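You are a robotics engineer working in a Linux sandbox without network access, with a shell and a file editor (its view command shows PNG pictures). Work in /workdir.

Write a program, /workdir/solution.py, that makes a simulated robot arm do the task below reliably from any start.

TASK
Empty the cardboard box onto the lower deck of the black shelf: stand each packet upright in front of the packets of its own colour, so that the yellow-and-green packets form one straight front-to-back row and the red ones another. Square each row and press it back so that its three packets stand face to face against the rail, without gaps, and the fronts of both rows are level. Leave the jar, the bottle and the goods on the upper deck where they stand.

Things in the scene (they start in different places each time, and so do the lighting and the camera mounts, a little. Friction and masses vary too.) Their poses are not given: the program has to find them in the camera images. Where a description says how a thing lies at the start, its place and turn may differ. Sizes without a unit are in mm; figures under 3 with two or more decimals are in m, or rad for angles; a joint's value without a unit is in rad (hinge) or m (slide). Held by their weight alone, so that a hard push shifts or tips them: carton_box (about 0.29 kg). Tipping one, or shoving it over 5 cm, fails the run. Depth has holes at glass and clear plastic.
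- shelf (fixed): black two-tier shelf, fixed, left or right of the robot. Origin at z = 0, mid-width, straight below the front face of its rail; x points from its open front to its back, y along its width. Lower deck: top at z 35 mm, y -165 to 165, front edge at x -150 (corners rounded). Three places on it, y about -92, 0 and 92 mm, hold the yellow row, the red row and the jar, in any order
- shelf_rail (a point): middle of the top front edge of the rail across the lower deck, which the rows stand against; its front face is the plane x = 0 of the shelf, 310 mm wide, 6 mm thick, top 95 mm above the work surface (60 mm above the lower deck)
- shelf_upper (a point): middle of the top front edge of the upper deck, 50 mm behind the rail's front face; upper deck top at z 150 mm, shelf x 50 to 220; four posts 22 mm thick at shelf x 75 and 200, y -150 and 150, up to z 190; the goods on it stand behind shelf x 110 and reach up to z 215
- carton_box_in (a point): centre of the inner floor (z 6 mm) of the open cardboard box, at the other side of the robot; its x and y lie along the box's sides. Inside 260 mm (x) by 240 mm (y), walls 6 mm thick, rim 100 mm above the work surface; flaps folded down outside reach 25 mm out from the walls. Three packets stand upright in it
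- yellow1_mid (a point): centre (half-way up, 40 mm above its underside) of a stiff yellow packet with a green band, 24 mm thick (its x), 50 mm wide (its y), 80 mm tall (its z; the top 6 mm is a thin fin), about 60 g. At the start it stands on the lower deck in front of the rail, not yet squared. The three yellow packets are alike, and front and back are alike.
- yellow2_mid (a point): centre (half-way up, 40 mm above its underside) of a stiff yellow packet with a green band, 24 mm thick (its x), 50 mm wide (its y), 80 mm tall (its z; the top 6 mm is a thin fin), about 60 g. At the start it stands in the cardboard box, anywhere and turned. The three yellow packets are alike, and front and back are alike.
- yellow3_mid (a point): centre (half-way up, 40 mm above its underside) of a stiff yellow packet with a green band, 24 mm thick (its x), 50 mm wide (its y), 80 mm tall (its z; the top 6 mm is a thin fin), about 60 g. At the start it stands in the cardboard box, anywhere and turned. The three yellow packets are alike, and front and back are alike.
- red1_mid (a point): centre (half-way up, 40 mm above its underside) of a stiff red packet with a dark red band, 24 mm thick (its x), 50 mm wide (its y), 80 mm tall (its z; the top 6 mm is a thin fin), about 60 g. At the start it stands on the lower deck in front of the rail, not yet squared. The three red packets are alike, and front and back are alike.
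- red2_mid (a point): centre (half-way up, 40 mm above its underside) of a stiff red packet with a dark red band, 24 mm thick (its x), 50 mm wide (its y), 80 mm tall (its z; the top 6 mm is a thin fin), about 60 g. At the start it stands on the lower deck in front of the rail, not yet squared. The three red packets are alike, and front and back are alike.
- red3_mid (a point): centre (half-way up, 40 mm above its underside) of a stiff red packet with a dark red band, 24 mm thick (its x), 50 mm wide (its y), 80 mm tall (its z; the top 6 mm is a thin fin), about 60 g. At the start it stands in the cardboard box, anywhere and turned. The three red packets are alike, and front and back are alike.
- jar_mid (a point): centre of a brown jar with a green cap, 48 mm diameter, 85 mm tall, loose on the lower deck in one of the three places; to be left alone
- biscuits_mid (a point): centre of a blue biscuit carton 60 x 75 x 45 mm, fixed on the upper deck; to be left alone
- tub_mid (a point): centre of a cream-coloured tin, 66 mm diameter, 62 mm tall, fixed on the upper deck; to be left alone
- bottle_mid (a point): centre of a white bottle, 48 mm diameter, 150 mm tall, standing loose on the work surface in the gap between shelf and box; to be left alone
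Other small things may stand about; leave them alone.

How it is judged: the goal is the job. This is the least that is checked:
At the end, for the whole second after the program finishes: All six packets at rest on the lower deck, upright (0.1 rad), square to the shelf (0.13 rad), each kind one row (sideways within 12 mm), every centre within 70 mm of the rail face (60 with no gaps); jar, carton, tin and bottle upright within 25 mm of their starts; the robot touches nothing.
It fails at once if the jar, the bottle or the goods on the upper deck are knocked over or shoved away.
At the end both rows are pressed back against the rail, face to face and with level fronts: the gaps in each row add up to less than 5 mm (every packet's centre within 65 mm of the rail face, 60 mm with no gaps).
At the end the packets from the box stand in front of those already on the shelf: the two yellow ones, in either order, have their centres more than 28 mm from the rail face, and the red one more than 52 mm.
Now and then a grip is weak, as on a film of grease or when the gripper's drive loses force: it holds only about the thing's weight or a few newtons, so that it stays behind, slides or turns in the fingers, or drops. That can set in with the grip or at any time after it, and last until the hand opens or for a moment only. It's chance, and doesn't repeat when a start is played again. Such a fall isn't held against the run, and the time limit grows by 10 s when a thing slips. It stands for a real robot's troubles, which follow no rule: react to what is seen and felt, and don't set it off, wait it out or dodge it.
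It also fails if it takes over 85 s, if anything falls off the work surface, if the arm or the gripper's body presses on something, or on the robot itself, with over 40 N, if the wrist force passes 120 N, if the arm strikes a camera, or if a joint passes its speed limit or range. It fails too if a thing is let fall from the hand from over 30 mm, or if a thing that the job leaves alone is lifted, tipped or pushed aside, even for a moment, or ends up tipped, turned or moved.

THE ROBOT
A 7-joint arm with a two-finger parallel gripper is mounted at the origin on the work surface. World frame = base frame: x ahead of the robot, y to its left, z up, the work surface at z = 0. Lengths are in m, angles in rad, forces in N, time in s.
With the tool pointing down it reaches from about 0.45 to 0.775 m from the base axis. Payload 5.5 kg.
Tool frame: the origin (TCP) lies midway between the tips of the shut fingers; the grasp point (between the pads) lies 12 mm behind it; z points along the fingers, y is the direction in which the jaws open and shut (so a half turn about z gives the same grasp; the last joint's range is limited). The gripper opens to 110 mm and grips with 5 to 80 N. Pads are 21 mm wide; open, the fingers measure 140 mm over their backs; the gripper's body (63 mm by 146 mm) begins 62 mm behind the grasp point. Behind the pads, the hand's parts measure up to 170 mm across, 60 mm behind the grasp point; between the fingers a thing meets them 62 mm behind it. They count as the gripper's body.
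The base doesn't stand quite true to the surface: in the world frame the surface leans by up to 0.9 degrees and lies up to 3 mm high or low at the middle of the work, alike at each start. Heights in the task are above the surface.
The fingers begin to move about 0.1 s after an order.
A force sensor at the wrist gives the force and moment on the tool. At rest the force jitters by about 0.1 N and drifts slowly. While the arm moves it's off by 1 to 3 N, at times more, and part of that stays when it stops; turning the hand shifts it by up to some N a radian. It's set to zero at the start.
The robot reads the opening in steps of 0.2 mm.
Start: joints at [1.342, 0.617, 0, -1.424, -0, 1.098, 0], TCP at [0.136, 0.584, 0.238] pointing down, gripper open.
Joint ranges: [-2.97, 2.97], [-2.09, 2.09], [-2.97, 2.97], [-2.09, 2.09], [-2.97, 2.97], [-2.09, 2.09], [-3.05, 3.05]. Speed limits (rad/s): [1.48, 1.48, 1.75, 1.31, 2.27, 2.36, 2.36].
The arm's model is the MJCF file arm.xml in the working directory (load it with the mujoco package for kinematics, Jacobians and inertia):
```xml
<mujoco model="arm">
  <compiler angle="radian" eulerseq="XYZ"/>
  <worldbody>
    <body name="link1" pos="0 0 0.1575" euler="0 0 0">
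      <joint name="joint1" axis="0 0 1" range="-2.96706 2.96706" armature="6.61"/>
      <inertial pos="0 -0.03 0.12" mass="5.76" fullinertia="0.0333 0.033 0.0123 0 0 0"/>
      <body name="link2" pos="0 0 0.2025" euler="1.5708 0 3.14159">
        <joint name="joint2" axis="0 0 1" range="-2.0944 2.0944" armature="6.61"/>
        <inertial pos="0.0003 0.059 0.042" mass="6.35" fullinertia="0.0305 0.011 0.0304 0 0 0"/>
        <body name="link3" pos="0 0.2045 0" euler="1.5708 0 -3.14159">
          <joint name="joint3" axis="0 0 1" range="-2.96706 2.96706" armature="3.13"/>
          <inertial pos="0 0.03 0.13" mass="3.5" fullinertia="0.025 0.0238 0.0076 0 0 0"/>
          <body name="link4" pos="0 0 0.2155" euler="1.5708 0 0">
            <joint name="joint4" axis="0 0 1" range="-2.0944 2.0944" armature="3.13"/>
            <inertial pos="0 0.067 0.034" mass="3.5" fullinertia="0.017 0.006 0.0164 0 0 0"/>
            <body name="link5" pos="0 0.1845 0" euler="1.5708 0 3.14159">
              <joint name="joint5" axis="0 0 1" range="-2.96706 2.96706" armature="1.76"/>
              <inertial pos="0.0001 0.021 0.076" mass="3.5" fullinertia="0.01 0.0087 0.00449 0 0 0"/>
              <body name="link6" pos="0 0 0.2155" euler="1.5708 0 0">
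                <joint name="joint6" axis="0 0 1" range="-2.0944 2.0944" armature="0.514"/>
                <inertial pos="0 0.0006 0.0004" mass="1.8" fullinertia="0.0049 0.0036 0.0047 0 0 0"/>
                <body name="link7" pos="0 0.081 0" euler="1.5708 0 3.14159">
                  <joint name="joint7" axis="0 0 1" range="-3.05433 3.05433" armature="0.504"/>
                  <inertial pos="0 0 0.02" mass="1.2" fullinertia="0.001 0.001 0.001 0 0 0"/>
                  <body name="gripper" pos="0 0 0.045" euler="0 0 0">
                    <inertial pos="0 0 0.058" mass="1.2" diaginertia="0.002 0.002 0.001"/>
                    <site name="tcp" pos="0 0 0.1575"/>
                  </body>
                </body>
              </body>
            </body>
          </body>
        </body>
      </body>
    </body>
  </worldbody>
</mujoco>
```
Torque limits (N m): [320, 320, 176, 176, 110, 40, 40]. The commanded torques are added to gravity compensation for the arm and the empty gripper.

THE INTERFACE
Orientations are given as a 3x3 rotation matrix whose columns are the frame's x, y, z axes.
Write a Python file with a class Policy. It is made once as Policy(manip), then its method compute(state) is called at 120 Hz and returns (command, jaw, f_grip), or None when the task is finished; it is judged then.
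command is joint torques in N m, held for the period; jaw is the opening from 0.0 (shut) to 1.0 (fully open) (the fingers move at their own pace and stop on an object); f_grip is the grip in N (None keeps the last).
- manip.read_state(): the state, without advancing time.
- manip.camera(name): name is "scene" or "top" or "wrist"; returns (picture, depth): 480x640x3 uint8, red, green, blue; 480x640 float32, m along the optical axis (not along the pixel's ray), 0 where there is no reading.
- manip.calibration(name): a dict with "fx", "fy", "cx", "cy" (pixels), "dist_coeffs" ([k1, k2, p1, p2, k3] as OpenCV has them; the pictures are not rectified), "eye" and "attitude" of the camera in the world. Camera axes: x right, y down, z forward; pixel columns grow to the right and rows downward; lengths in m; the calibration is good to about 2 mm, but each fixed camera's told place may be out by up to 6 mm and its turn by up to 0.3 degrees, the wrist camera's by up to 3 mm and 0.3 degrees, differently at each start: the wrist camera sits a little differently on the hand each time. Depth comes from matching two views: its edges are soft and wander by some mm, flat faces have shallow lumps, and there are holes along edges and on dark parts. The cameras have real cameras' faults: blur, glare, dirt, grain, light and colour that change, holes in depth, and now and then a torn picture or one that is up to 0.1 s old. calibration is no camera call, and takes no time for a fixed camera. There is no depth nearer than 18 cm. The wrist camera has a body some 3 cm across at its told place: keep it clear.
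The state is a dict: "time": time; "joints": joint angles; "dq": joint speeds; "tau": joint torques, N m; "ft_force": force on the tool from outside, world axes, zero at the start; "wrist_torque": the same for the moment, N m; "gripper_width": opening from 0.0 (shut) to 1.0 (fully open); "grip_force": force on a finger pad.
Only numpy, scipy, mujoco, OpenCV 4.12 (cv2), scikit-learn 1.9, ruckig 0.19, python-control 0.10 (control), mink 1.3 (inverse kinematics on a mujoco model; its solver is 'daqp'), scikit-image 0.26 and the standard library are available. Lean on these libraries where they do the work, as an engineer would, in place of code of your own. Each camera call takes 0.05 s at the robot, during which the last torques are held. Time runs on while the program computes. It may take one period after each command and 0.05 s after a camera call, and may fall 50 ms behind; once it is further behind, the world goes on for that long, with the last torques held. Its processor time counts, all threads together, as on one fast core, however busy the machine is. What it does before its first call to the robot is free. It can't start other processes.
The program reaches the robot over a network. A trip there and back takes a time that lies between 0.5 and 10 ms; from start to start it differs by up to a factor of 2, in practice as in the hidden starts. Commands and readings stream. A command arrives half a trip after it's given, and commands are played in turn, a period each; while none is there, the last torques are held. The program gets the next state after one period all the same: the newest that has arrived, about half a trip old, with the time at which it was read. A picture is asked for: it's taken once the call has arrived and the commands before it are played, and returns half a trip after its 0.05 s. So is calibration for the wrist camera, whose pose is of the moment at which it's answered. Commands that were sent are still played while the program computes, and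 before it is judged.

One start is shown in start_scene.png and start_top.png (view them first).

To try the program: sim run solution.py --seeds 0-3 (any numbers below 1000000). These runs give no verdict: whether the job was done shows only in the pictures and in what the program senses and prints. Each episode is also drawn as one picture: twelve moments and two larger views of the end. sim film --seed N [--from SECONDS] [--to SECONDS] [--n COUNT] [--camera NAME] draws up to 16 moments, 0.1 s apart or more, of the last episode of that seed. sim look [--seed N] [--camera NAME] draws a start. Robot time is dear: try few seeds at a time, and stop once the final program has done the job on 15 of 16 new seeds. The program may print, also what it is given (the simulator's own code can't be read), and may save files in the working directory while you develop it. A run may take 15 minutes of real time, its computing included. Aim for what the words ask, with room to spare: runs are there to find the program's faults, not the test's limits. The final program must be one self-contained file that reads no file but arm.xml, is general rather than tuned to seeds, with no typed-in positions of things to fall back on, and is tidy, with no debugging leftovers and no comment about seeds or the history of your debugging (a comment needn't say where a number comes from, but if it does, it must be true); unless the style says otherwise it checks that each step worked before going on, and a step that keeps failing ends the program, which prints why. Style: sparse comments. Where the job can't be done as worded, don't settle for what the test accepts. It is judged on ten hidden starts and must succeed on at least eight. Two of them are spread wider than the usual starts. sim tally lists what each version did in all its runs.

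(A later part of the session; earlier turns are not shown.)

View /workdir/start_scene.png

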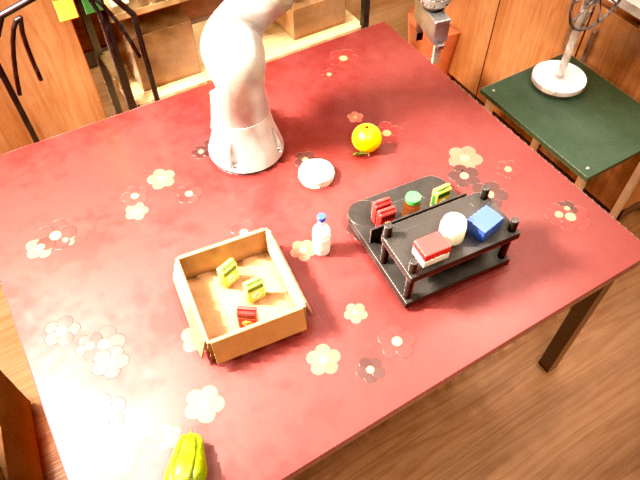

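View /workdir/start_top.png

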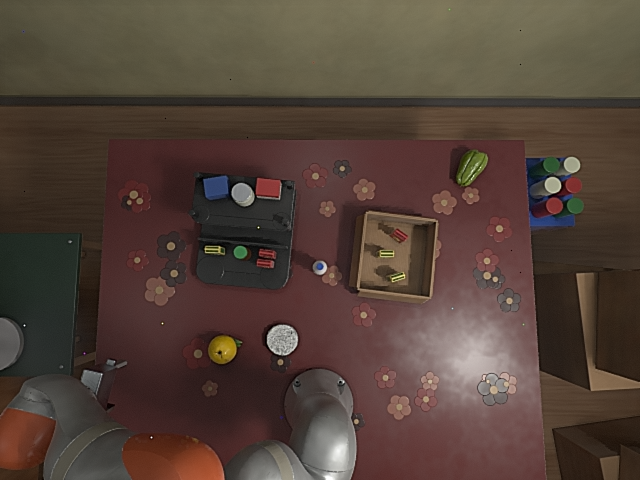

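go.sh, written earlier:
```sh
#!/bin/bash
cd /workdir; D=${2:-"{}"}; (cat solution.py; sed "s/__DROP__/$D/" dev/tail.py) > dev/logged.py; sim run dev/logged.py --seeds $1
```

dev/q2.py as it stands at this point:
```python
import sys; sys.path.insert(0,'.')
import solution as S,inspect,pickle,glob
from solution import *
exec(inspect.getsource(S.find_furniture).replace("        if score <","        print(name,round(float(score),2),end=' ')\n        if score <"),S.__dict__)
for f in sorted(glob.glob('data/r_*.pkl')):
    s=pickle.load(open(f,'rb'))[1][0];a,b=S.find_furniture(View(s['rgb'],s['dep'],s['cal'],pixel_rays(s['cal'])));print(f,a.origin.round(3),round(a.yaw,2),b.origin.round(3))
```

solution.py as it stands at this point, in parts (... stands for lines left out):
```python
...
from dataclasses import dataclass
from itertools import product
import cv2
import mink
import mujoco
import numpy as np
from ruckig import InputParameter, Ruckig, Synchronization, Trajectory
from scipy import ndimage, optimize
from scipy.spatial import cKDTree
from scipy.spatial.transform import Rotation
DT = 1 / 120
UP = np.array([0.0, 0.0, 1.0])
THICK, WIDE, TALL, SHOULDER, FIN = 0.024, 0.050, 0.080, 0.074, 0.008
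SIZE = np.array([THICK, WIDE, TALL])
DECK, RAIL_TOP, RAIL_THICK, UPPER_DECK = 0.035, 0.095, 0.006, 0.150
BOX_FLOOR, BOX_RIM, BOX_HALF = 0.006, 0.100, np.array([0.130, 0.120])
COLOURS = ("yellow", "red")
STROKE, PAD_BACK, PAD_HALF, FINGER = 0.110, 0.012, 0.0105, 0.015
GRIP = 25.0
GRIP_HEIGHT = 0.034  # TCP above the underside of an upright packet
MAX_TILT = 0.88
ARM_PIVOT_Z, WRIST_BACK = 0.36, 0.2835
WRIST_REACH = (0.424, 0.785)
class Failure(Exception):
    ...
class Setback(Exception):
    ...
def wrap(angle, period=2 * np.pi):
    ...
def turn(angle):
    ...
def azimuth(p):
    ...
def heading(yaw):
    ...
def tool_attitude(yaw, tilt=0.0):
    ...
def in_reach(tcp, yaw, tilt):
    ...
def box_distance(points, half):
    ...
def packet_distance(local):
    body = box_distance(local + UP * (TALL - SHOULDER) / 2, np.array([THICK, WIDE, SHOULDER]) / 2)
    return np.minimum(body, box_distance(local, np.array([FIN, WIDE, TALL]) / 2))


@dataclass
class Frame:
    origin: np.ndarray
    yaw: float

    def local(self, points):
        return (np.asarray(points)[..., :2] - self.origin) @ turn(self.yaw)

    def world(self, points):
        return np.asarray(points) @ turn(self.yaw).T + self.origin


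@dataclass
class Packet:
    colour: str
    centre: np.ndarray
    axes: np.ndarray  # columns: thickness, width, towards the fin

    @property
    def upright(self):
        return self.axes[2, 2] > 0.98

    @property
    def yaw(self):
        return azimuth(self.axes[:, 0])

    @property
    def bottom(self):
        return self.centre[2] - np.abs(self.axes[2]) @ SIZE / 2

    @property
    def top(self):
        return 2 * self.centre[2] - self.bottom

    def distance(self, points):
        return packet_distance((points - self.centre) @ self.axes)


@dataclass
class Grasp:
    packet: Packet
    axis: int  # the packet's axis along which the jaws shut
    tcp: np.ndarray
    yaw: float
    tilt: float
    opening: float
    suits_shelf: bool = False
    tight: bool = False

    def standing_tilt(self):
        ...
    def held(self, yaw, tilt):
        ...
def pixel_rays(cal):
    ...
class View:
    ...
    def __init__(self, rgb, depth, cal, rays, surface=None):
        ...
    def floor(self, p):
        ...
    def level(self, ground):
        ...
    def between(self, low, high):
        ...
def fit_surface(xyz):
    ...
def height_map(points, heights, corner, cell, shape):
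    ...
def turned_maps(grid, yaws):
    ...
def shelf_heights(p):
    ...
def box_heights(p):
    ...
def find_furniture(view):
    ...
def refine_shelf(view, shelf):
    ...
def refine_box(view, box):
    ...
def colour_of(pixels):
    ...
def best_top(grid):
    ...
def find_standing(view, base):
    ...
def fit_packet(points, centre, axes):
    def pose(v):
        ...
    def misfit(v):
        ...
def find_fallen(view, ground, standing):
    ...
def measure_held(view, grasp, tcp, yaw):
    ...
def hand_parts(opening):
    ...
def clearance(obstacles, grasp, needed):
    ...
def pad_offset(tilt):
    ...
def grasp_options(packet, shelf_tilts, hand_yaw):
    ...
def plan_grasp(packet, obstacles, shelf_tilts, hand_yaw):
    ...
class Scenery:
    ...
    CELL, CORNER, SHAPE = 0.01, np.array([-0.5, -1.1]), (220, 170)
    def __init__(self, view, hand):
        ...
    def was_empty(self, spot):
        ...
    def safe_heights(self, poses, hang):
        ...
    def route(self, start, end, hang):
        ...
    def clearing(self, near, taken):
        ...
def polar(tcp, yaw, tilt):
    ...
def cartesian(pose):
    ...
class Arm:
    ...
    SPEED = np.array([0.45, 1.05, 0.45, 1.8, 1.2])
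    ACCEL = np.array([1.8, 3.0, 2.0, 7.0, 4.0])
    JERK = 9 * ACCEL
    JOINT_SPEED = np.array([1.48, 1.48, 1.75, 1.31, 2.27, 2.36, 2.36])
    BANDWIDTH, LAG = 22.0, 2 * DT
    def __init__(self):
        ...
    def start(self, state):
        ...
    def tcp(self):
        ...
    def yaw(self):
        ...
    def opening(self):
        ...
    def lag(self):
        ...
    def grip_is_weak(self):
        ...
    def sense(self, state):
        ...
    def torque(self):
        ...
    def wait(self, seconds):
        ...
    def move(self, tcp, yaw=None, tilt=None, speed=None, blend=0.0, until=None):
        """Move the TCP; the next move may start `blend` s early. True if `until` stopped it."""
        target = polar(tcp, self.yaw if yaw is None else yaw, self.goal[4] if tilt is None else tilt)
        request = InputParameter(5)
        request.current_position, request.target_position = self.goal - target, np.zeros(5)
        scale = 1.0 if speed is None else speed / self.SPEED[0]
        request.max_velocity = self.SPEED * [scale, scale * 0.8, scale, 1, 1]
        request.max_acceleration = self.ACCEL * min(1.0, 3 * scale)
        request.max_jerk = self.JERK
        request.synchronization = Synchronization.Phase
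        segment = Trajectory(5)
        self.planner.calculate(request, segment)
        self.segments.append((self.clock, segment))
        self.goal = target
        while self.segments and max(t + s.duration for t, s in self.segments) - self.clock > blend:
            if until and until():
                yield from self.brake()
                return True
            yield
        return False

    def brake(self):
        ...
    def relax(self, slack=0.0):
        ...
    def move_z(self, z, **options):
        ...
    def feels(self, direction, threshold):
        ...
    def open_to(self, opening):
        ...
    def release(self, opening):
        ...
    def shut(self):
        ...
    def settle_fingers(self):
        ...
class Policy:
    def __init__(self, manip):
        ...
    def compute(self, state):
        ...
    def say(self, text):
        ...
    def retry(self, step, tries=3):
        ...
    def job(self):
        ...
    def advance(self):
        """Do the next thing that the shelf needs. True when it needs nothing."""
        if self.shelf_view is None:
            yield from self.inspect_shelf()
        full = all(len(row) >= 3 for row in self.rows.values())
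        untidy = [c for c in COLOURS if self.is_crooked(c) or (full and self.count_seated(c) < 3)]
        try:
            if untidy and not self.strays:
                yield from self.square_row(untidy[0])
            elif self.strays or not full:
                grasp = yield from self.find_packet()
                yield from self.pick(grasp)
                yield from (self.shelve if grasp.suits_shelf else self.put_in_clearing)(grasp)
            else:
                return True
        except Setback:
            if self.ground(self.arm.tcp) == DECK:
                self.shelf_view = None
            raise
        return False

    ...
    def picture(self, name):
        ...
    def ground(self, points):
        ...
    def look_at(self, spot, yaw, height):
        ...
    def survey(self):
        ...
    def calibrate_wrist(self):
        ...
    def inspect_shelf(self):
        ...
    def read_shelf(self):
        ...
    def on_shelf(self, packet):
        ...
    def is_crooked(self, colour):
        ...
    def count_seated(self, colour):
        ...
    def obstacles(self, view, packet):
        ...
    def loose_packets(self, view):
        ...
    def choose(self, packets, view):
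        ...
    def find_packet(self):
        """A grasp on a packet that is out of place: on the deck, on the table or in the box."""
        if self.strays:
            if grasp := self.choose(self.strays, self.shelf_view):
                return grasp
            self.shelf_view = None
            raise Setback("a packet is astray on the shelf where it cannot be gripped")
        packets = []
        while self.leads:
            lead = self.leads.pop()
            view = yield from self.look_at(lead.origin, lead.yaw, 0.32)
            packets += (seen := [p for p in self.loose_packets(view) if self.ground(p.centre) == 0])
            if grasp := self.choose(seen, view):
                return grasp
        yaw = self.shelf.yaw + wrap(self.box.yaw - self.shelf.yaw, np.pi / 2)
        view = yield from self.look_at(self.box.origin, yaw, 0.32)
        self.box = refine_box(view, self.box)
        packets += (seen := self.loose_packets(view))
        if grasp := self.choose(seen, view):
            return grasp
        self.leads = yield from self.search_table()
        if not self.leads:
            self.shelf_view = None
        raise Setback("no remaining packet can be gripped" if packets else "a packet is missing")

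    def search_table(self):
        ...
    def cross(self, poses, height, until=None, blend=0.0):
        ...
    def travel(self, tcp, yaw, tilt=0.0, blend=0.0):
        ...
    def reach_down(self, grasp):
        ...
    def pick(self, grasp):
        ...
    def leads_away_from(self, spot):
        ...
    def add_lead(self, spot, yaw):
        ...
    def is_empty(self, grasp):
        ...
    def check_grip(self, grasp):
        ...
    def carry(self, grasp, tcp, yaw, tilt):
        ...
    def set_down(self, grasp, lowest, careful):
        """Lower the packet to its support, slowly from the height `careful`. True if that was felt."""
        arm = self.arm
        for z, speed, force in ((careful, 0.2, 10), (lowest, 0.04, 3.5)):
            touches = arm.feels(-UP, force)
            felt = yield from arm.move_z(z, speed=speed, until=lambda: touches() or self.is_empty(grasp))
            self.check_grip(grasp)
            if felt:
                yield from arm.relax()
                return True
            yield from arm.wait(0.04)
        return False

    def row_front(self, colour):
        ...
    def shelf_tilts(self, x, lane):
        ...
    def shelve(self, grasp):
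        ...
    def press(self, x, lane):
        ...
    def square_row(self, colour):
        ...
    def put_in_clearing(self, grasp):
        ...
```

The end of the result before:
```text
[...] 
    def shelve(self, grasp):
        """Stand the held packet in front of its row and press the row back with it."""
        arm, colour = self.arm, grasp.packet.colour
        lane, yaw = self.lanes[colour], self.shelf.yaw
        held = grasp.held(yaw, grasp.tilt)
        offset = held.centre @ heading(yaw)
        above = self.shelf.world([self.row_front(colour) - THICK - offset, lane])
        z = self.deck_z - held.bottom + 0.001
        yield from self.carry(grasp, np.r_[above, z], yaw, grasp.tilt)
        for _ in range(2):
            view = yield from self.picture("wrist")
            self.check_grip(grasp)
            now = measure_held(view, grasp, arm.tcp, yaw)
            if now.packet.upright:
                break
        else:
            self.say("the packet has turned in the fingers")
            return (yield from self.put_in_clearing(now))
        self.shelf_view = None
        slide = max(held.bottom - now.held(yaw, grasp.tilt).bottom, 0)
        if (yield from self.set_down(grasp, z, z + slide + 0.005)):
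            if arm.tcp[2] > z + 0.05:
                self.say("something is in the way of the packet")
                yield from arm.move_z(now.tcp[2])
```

```bash
cd /workdir; python - <<'EOF'
s=open('solution.py').read()
def rep(a,b):
    global s
    assert s.count(a)==1,a
    s=s.replace(a,b)
rep("""            touches = arm.feels(-UP, force)
""","""            yield from arm.wait(0.06)
            touches = arm.feels(-UP, force)
""")
rep("""                return True
            yield from arm.wait(0.04)
""","""                return True
""")
rep("    tight: bool = False\n","    tight: bool = False  # little room, so the hand comes down slowly\n")
rep("""            packets += (seen := [p for p in self.loose_packets(view) if self.ground(p.centre) == 0])
""","""            seen = [p for p in self.loose_packets(view) if self.ground(p.centre) == 0]
            packets += seen
""")
rep("""        packets += (seen := self.loose_packets(view))
""","""        seen = self.loose_packets(view)
        packets += seen
""")
open('solution.py','w').write(s)
import ast,collections,re
t=ast.parse(s);names=[n.name for n in ast.walk(t) if isinstance(n,(ast.FunctionDef,ast.ClassDef))]
print([k for k,v in collections.Counter(names).items() if v>1],[n for n in names if len(re.findall(r'\b'+n+r'\b',s))<2])
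print([n for n in set(re.findall(r'\b[A-Z_]{3,}\b',s)) if len(re.findall(r'\b'+n+r'\b',s))<2])
EOF
dev/go.sh 10-11 "{1:1.5}" | grep -v "drawn\|printed"
```

```text
['yaw', '__init__'] ['Policy', 'compute']
['MORPH_OPEN', 'TM_SQDIFF', 'MORPH_ELLIPSE', 'MORPH_CLOSE']
seed 10: ran (56.25 s, 1.17 s of it while the program computed)
  peaks (forces smoothed over 0.04 s; joint_speed as a share of its limit): {'wrist_N': 12.7, 'joint_speed': 0.77}
      1.9 s     y (-29.9 0.0 0.11) | r (-31.9 -1.4 -0.07) (-65.8 1.4 -0.07)
      9.1 s  the packet slipped out of the fingers
     10.2 s  3 packets stand in the rows, 1 astray on the shelf
     10.2 s     y (-28.3 -0.9 0.20) | r (-31.7 -1.5 -0.06) (-65.7 1.3 -0.06) strays 1
     10.2 s     pick yellow ax0 [0.454 0.251 0.04 ] up [-0.7  -0.71 -0.  ] open 0.042 tilt 0.00
     17.2 s  set a yellow packet on the table to grip it anew
     18.6 s     pick yellow ax0 [ 0.173 -0.447  0.017] up [-0.94 -0.35 -0.  ] open 0.043 tilt -0.78
     24.6 s  set a yellow packet on the table to grip it anew
               held: lean -0.02 slide 0.1
     34.3 s  released a yellow packet in its row
     35.4 s     y (-11.5 -1.8 -0.02) (-36.5 0.7 -0.02) | r (-31.6 -1.0 -0.06) (-65.6 0.7 -0.06)
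               held: lean -0.02 slide 0.1
     44.2 s  released a red packet in its row
     45.3 s     y (-11.8 -1.9 -0.02) (-35.8 0.5 -0.02) | r (-12.2 -1.5 -0.02) (-36.2 0.8 0.03) (-60.2 -0.6 -0.02)
               held: lean 0.01 slide 0.1
     53.7 s  released a yellow packet in its row
     54.8 s     y (-11.1 -2.2 -0.02) (-36.1 0.3 -0.02) (-60.1 0.8 -0.02) | r (-11.3 -1.8 -0.02) (-36.3 0.7 -0.02) (-59.3 0.2 -0.02)
     54.8 s  done: both rows are straight and pressed against the rail
       weak: []
    data/r_575_-264.pkl shift [ 0.7 -1.5]
seed 11: ran (85.58 s, 1.58 s of it while the program computed)
  peaks (forces smoothed over 0.04 s; joint_speed as a share of its limit): {'wrist_N': 9.92, 'joint_speed': 0.85}
      1.8 s     y (-29.8 0.0 0.05) | r (-30.0 0.9 0.05) (-66.2 -0.9 0.00)
      5.5 s     pick red ax1 [ 0.404 -0.17   0.047] up [0. 0. 1.] open 0.058 tilt 0.00
     10.3 s  the packet slipped out of the fingers
     11.2 s  2 packets stand in the rows, 1 astray on the shelf
     11.2 s     y (-30.7 -0.2 0.05) | r (-29.9 0.7 0.05) strays 1
     11.2 s     pick red ax0 [0.41  0.31  0.047] up [-0.16  0.99 -0.02] open 0.042 tilt -0.78
     20.3 s  set a red packet on the table to grip it anew
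               held: lean -0.06 slide 0.4
     30.1 s  released a red packet in its row
     31.2 s     y (-29.9 -0.6 0.05) | r (-10.9 0.2 0.00) (-34.9 0.1 0.00)
     33.1 s     pick yellow ax1 [ 0.53  -0.198  0.04 ] up [0. 0. 1.] open 0.058 tilt 0.00
               held: lean -0.01 slide 0.1
     40.4 s  released a yellow packet in its row
     41.5 s     y (-11.9 -0.3 0.00) (-35.9 0.6 0.00) | r (-11.9 -0.4 0.00) (-35.9 0.5 0.00)
               held: lean -0.01 slide 0.1
     50.3 s  released a yellow packet in its row
     51.3 s     y (-12.2 -0.3 0.00) (-35.2 0.6 0.00) (-59.2 -0.5 0.00) | r (-11.2 0.1 0.00) (-35.2 0.1 0.00)
     54.9 s  a packet is missing
     57.1 s     pick red ax1 [ 0.314 -0.004  0.015] up [-0.65  0.76  0.  ] open 0.068 tilt -0.55
     66.1 s  set a red packet on the table to grip it anew
     67.5 s     pick red ax1 [ 0.083 -0.473  0.015] up [ 0.98  0.2  -0.01] open 0.068 tilt 0.78
     73.9 s  set a red packet on the table to grip it anew
               held: lean -0.00 slide 0.0
     83.0 s  released a red packet in its row
       weak: []
    data/r_482_-248.pkl shift [1.4 2.1]
     84.0 s     y (-11.3 -0.2 0.00) (-35.3 0.7 0.00) (-59.3 -0.4 0.00) | r (-11.4 -0.5 0.00) (-35.4 0.4 0.00) (-59.4 1.3 0.00)
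     84.0 s  done: both rows are straight and pressed against the rail
       weak: []
    data/r_482_-248.pkl shift [1.4 2.1]
2 run
```

```bash
cd /workdir; sim run solution.py --seeds 100-115 > final.txt; grep -v "drawn\|printed\|released" final.txt; python - <<'EOF'
import re,cv2,numpy as np
f=re.findall(r'picture: (\S+)',open('final.txt').read());T=[]
for p in f:
    im=cv2.imread(p)[675:];t=np.hstack([im[10:290,40:560],cv2.resize(im[110:330,760:1090],(420,280))]).copy();cv2.putText(t,p[-7:-4],(5,25),0,.8,(255,255,0),2);T.append(t)
for k in (0,1): cv2.imwrite(f'end{k}.png',np.vstack([np.hstack(T[8*k+i:8*k+i+2]) for i in range(0,8,2)]))
EOF
```

View /workdir/end0.png

View /workdir/end1.png

```text
seed 100: ran (41.67 s, 1.02 s of it while the program computed)
  peaks (forces smoothed over 0.04 s; joint_speed as a share of its limit): {'wrist_N': 6.08, 'joint_speed': 0.8}
     39.0 s  squared the red row
     40.2 s  done: both rows are straight and pressed against the rail
seed 101: ran (37.03 s, 0.82 s of it while the program computed)
  peaks (forces smoothed over 0.04 s; joint_speed as a share of its limit): {'wrist_N': 6.15, 'joint_speed': 0.81}
     35.5 s  done: both rows are straight and pressed against the rail
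seed 102: ran (46.75 s, 1.12 s of it while the program computed)
  peaks (forces smoothed over 0.04 s; joint_speed as a share of its limit): {'wrist_N': 8.93, 'joint_speed': 0.8}
     19.4 s  the grip gave way, so the packet was put back
     44.2 s  squared the red row
     45.2 s  done: both rows are straight and pressed against the rail
seed 103: ran (35.7 s, 0.83 s of it while the program computed)
  peaks (forces smoothed over 0.04 s; joint_speed as a share of its limit): {'wrist_N': 6.9, 'joint_speed': 0.78}
     34.2 s  done: both rows are straight and pressed against the rail
seed 104: ran (43.22 s, 1.02 s of it while the program computed)
  peaks (forces smoothed over 0.04 s; joint_speed as a share of its limit): {'wrist_N': 12.25, 'joint_speed': 0.83}
      9.0 s  the grip gave way, so the packet was put back
     12.9 s  the grip gave way, so the packet was put back
     41.7 s  done: both rows are straight and pressed against the rail
seed 105: ran (34.17 s, 0.82 s of it while the program computed)
  peaks (forces smoothed over 0.04 s; joint_speed as a share of its limit): {'wrist_N': 5.66, 'joint_speed': 0.81}
     32.7 s  done: both rows are straight and pressed against the rail
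seed 106: ran (35.91 s, 0.83 s of it while the program computed)
  peaks (forces smoothed over 0.04 s; joint_speed as a share of its limit): {'wrist_N': 6.43, 'joint_speed': 0.82}
     34.4 s  done: both rows are straight and pressed against the rail
seed 107: ran (34.61 s, 0.83 s of it while the program computed)
  peaks (forces smoothed over 0.04 s; joint_speed as a share of its limit): {'wrist_N': 6.46, 'joint_speed': 0.78}
     33.1 s  done: both rows are straight and pressed against the rail
seed 108: ran (47.35 s, 1.09 s of it while the program computed)
  peaks (forces smoothed over 0.04 s; joint_speed as a share of its limit): {'wrist_N': 13.89, 'joint_speed': 0.83}
     19.9 s  the grip gave way, so the packet was put back
     44.8 s  squared the yellow row
     45.9 s  done: both rows are straight and pressed against the rail
seed 109: ran (46.23 s, 1.02 s of it while the program computed)
  peaks (forces smoothed over 0.04 s; joint_speed as a share of its limit): {'wrist_N': 6.46, 'joint_speed': 0.8}
     43.7 s  squared the red row
     44.7 s  done: both rows are straight and pressed against the rail
seed 110: ran (36.26 s, 0.85 s of it while the program computed)
  peaks (forces smoothed over 0.04 s; joint_speed as a share of its limit): {'wrist_N': 6.03, 'joint_speed': 0.83}
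     34.8 s  done: both rows are straight and pressed against the rail
seed 111: ran (46.63 s, 1.07 s of it while the program computed)
  peaks (forces smoothed over 0.04 s; joint_speed as a share of its limit): {'wrist_N': 9.6, 'joint_speed': 0.83}
      8.1 s  the grip gave way, so the packet was put back
     44.0 s  squared the red row
     45.1 s  done: both rows are straight and pressed against the rail
seed 112: ran (36.43 s, 0.84 s of it while the program computed)
  peaks (forces smoothed over 0.04 s; joint_speed as a share of its limit): {'wrist_N': 6.6, 'joint_speed': 0.82}
     34.9 s  done: both rows are straight and pressed against the rail
seed 113: ran (35.8 s, 0.85 s of it while the program computed)
  peaks (forces smoothed over 0.04 s; joint_speed as a share of its limit): {'wrist_N': 5.84, 'joint_speed': 0.83}
     34.3 s  done: both rows are straight and pressed against the rail
seed 114: ran (36.99 s, 0.78 s of it while the program computed)
  peaks (forces smoothed over 0.04 s; joint_speed as a share of its limit): {'wrist_N': 12.65, 'joint_speed': 0.83}
     35.5 s  done: both rows are straight and pressed against the rail
seed 115: ran (34.59 s, 0.87 s of it while the program computed)
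  peaks (forces smoothed over 0.04 s; joint_speed as a share of its limit): {'wrist_N': 5.74, 'joint_speed': 0.82}
     33.1 s  done: both rows are straight and pressed against the rail
16 run
```

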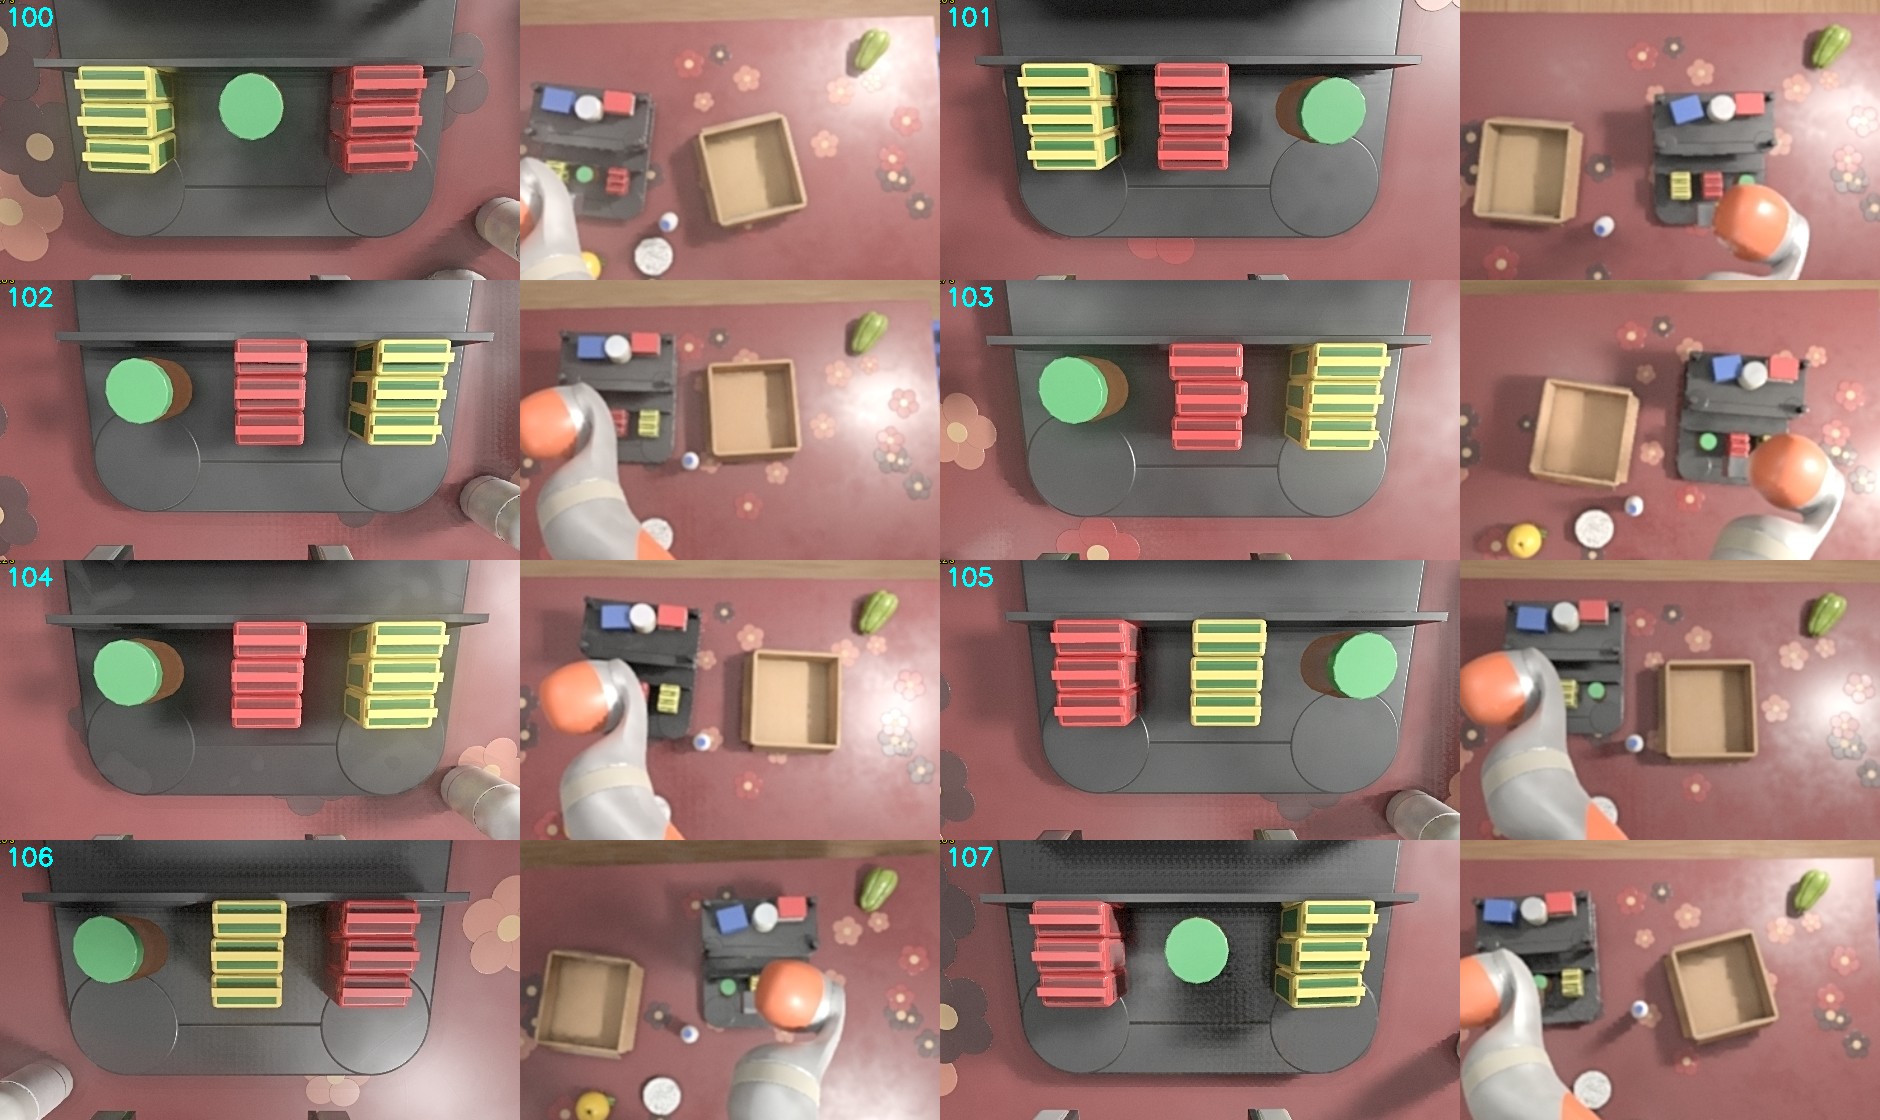

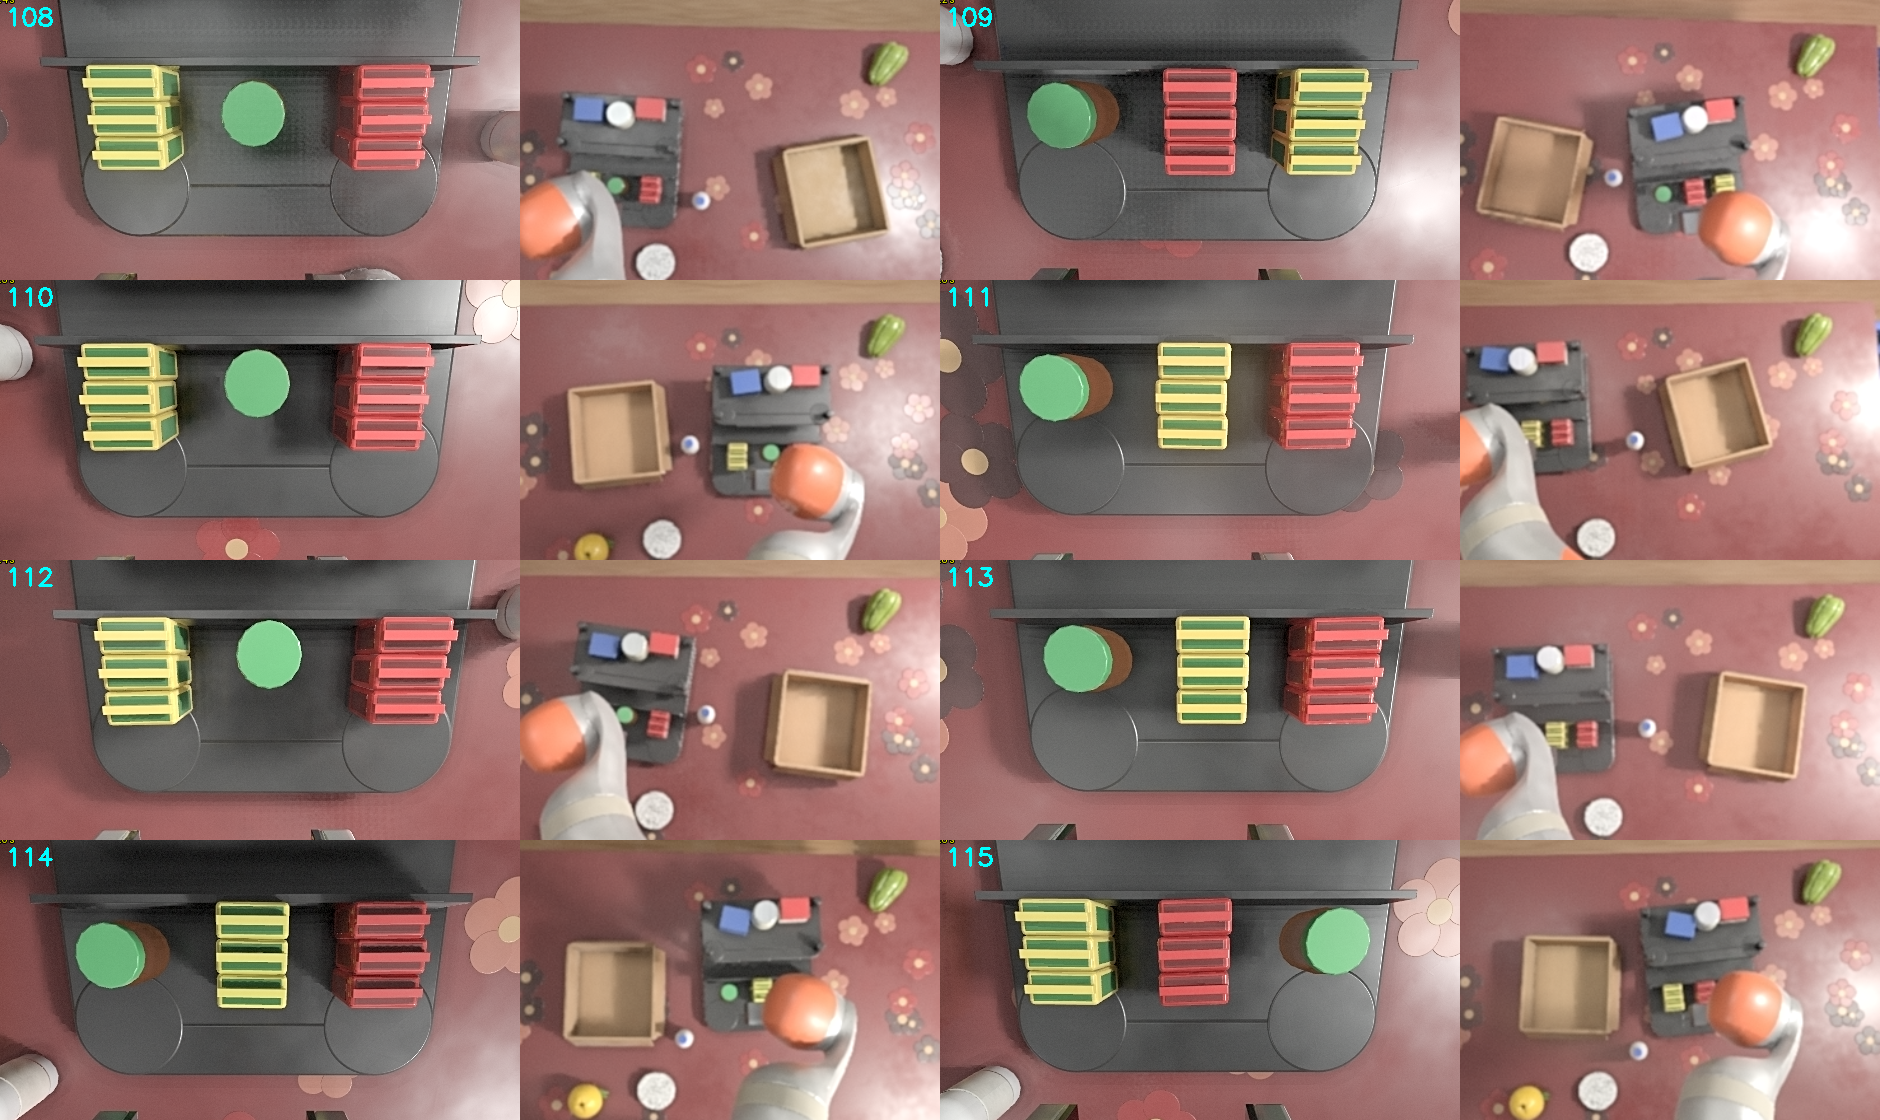

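```bash
cd /workdir; cat > dev/jar.py <<'EOF'
import sys; sys.path.insert(0,'.')
from solution import *
import pickle,glob
out=[]
for f in sorted(glob.glob('data/r_*.pkl')):
    L,sh=pickle.load(open(f,'rb'));mk=lambda s,surf=None: View(s['rgb'],s['dep'],s['cal'],pixel_rays(s['cal']),surf)
    P=Policy(None);ov=mk(sh[0]);P.shelf,P.box=find_furniture(ov);J=[]
    W=[s for s in sh if s['name']=='wrist' and abs(s['tcp'][2]-.25)<1e-6 and abs(s['yaw']-P.shelf.yaw)<.2]
    for s in (W[0],W[-1]):
        v=mk(s,ov.surface);v.level(P.ground);m=v.between(.116,.125)&(v.rgb[...,1].astype(int)-v.rgb[...,0]>15)
        l,n=ndimage.label(m);J.append(v.xyz[l==np.bincount(l.ravel())[1:].argmax()+1].mean(0))
    out.append(round(float(1e3*np.linalg.norm((J[0]-J[1])[:2])),1))
print(len(out),sorted(out))
EOF
python dev/jar.py; sim tally | cut -c1-200 | tail -40; rm -f m.png p.png p2.png w.png w2.png w0.png w1.png t0.png t1.png
```

```text
30 [0.0, 0.1, 0.1, 0.1, 0.1, 0.1, 0.1, 0.2, 0.2, 0.2, 0.2, 0.2, 0.2, 0.2, 0.2, 0.3, 0.3, 0.3, 0.3, 0.3, 0.3, 0.3, 0.3, 0.3, 0.3, 0.5, 4.1, 4.5, 11.7, 19.9]
version 1, dev/survey.py: 2 runs, on seeds 0-1; peak wrist force 5 N, highest fall 0 mm, largest shift of a thing to be left alone 0 mm
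version 2, dev/logged.py: 2 runs, on seeds 0-1; peak wrist force 7 N, highest fall 0 mm, largest shift of a thing to be left alone 0 mm
version 3, dev/logged.py: 6 runs, on seeds 2-7; peak wrist force 38 N, highest fall 28 mm, largest shift of a thing to be left alone 0 mm
version 4, dev/logged.py: 2 runs, on seeds 4-5; peak wrist force 6 N, highest fall 0 mm, largest shift of a thing to be left alone 0 mm
version 5, dev/logged.py: 4 runs, on seeds 8-11; peak wrist force 16 N, highest fall 128 mm, largest shift of a thing to be left alone 4 mm
version 6, dev/logged.py: 4 runs, on seeds 12-15; peak wrist force 36 N, highest fall 115 mm, largest shift of a thing to be left alone 2 mm
version 7, dev/logged.py: 8 runs, on seeds 16-23; peak wrist force 14 N, highest fall 0 mm, largest shift of a thing to be left alone 0 mm
version 8, dev/logged.py: 2 runs, on seeds 24-25; peak wrist force 14 N, highest fall 0 mm, largest shift of a thing to be left alone 0 mm
version 9, dev/logged.py: 1 runs, on seeds 14; peak wrist force 15 N, highest fall 106 mm, largest shift of a thing to be left alone 1 mm
version 10, dev/logged.py: 2 runs, on seeds 10-11; peak wrist force 13 N, highest fall 75 mm, largest shift of a thing to be left alone 0 mm
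version 11, solution.py as it stands: 16 runs, on seeds 100-115; peak wrist force 14 N, highest fall 0 mm, largest shift of a thing to be left alone 0 mm
```

```bash
cd /workdir; sed -i 's/^    out.append(\(.*\))$/    out.append(\1)\n    if out[-1]>1: print(f,out[-1],[round(s["t"],1) for s in (W[0],W[-1])],[int((lambda v:(v.level(P.ground),v.between(.116,.125)\&(v.rgb[...,1].astype(int)-v.rgb[...,0]>15))[1].sum())(mk(s,ov.surface))) for s in (W[0],W[-1])])/' dev/jar.py; python dev/jar.py
```

```text
data/r_483_-248.pkl 4.1 [3.6, 62.6] [3741, 3703]
data/r_575_-265.pkl 4.5 [3.7, 87.3] [3563, 3708]
data/r_592_-243.pkl 19.9 [3.6, 31.9] [144, 3751]
data/r_592_-266.pkl 11.7 [1.8, 35.0] [1081, 3729]
30 [0.0, 0.1, 0.1, 0.1, 0.1, 0.1, 0.1, 0.2, 0.2, 0.2, 0.2, 0.2, 0.2, 0.2, 0.2, 0.3, 0.3, 0.3, 0.3, 0.3, 0.3, 0.3, 0.3, 0.3, 0.3, 0.5, 4.1, 4.5, 11.7, 19.9]
```

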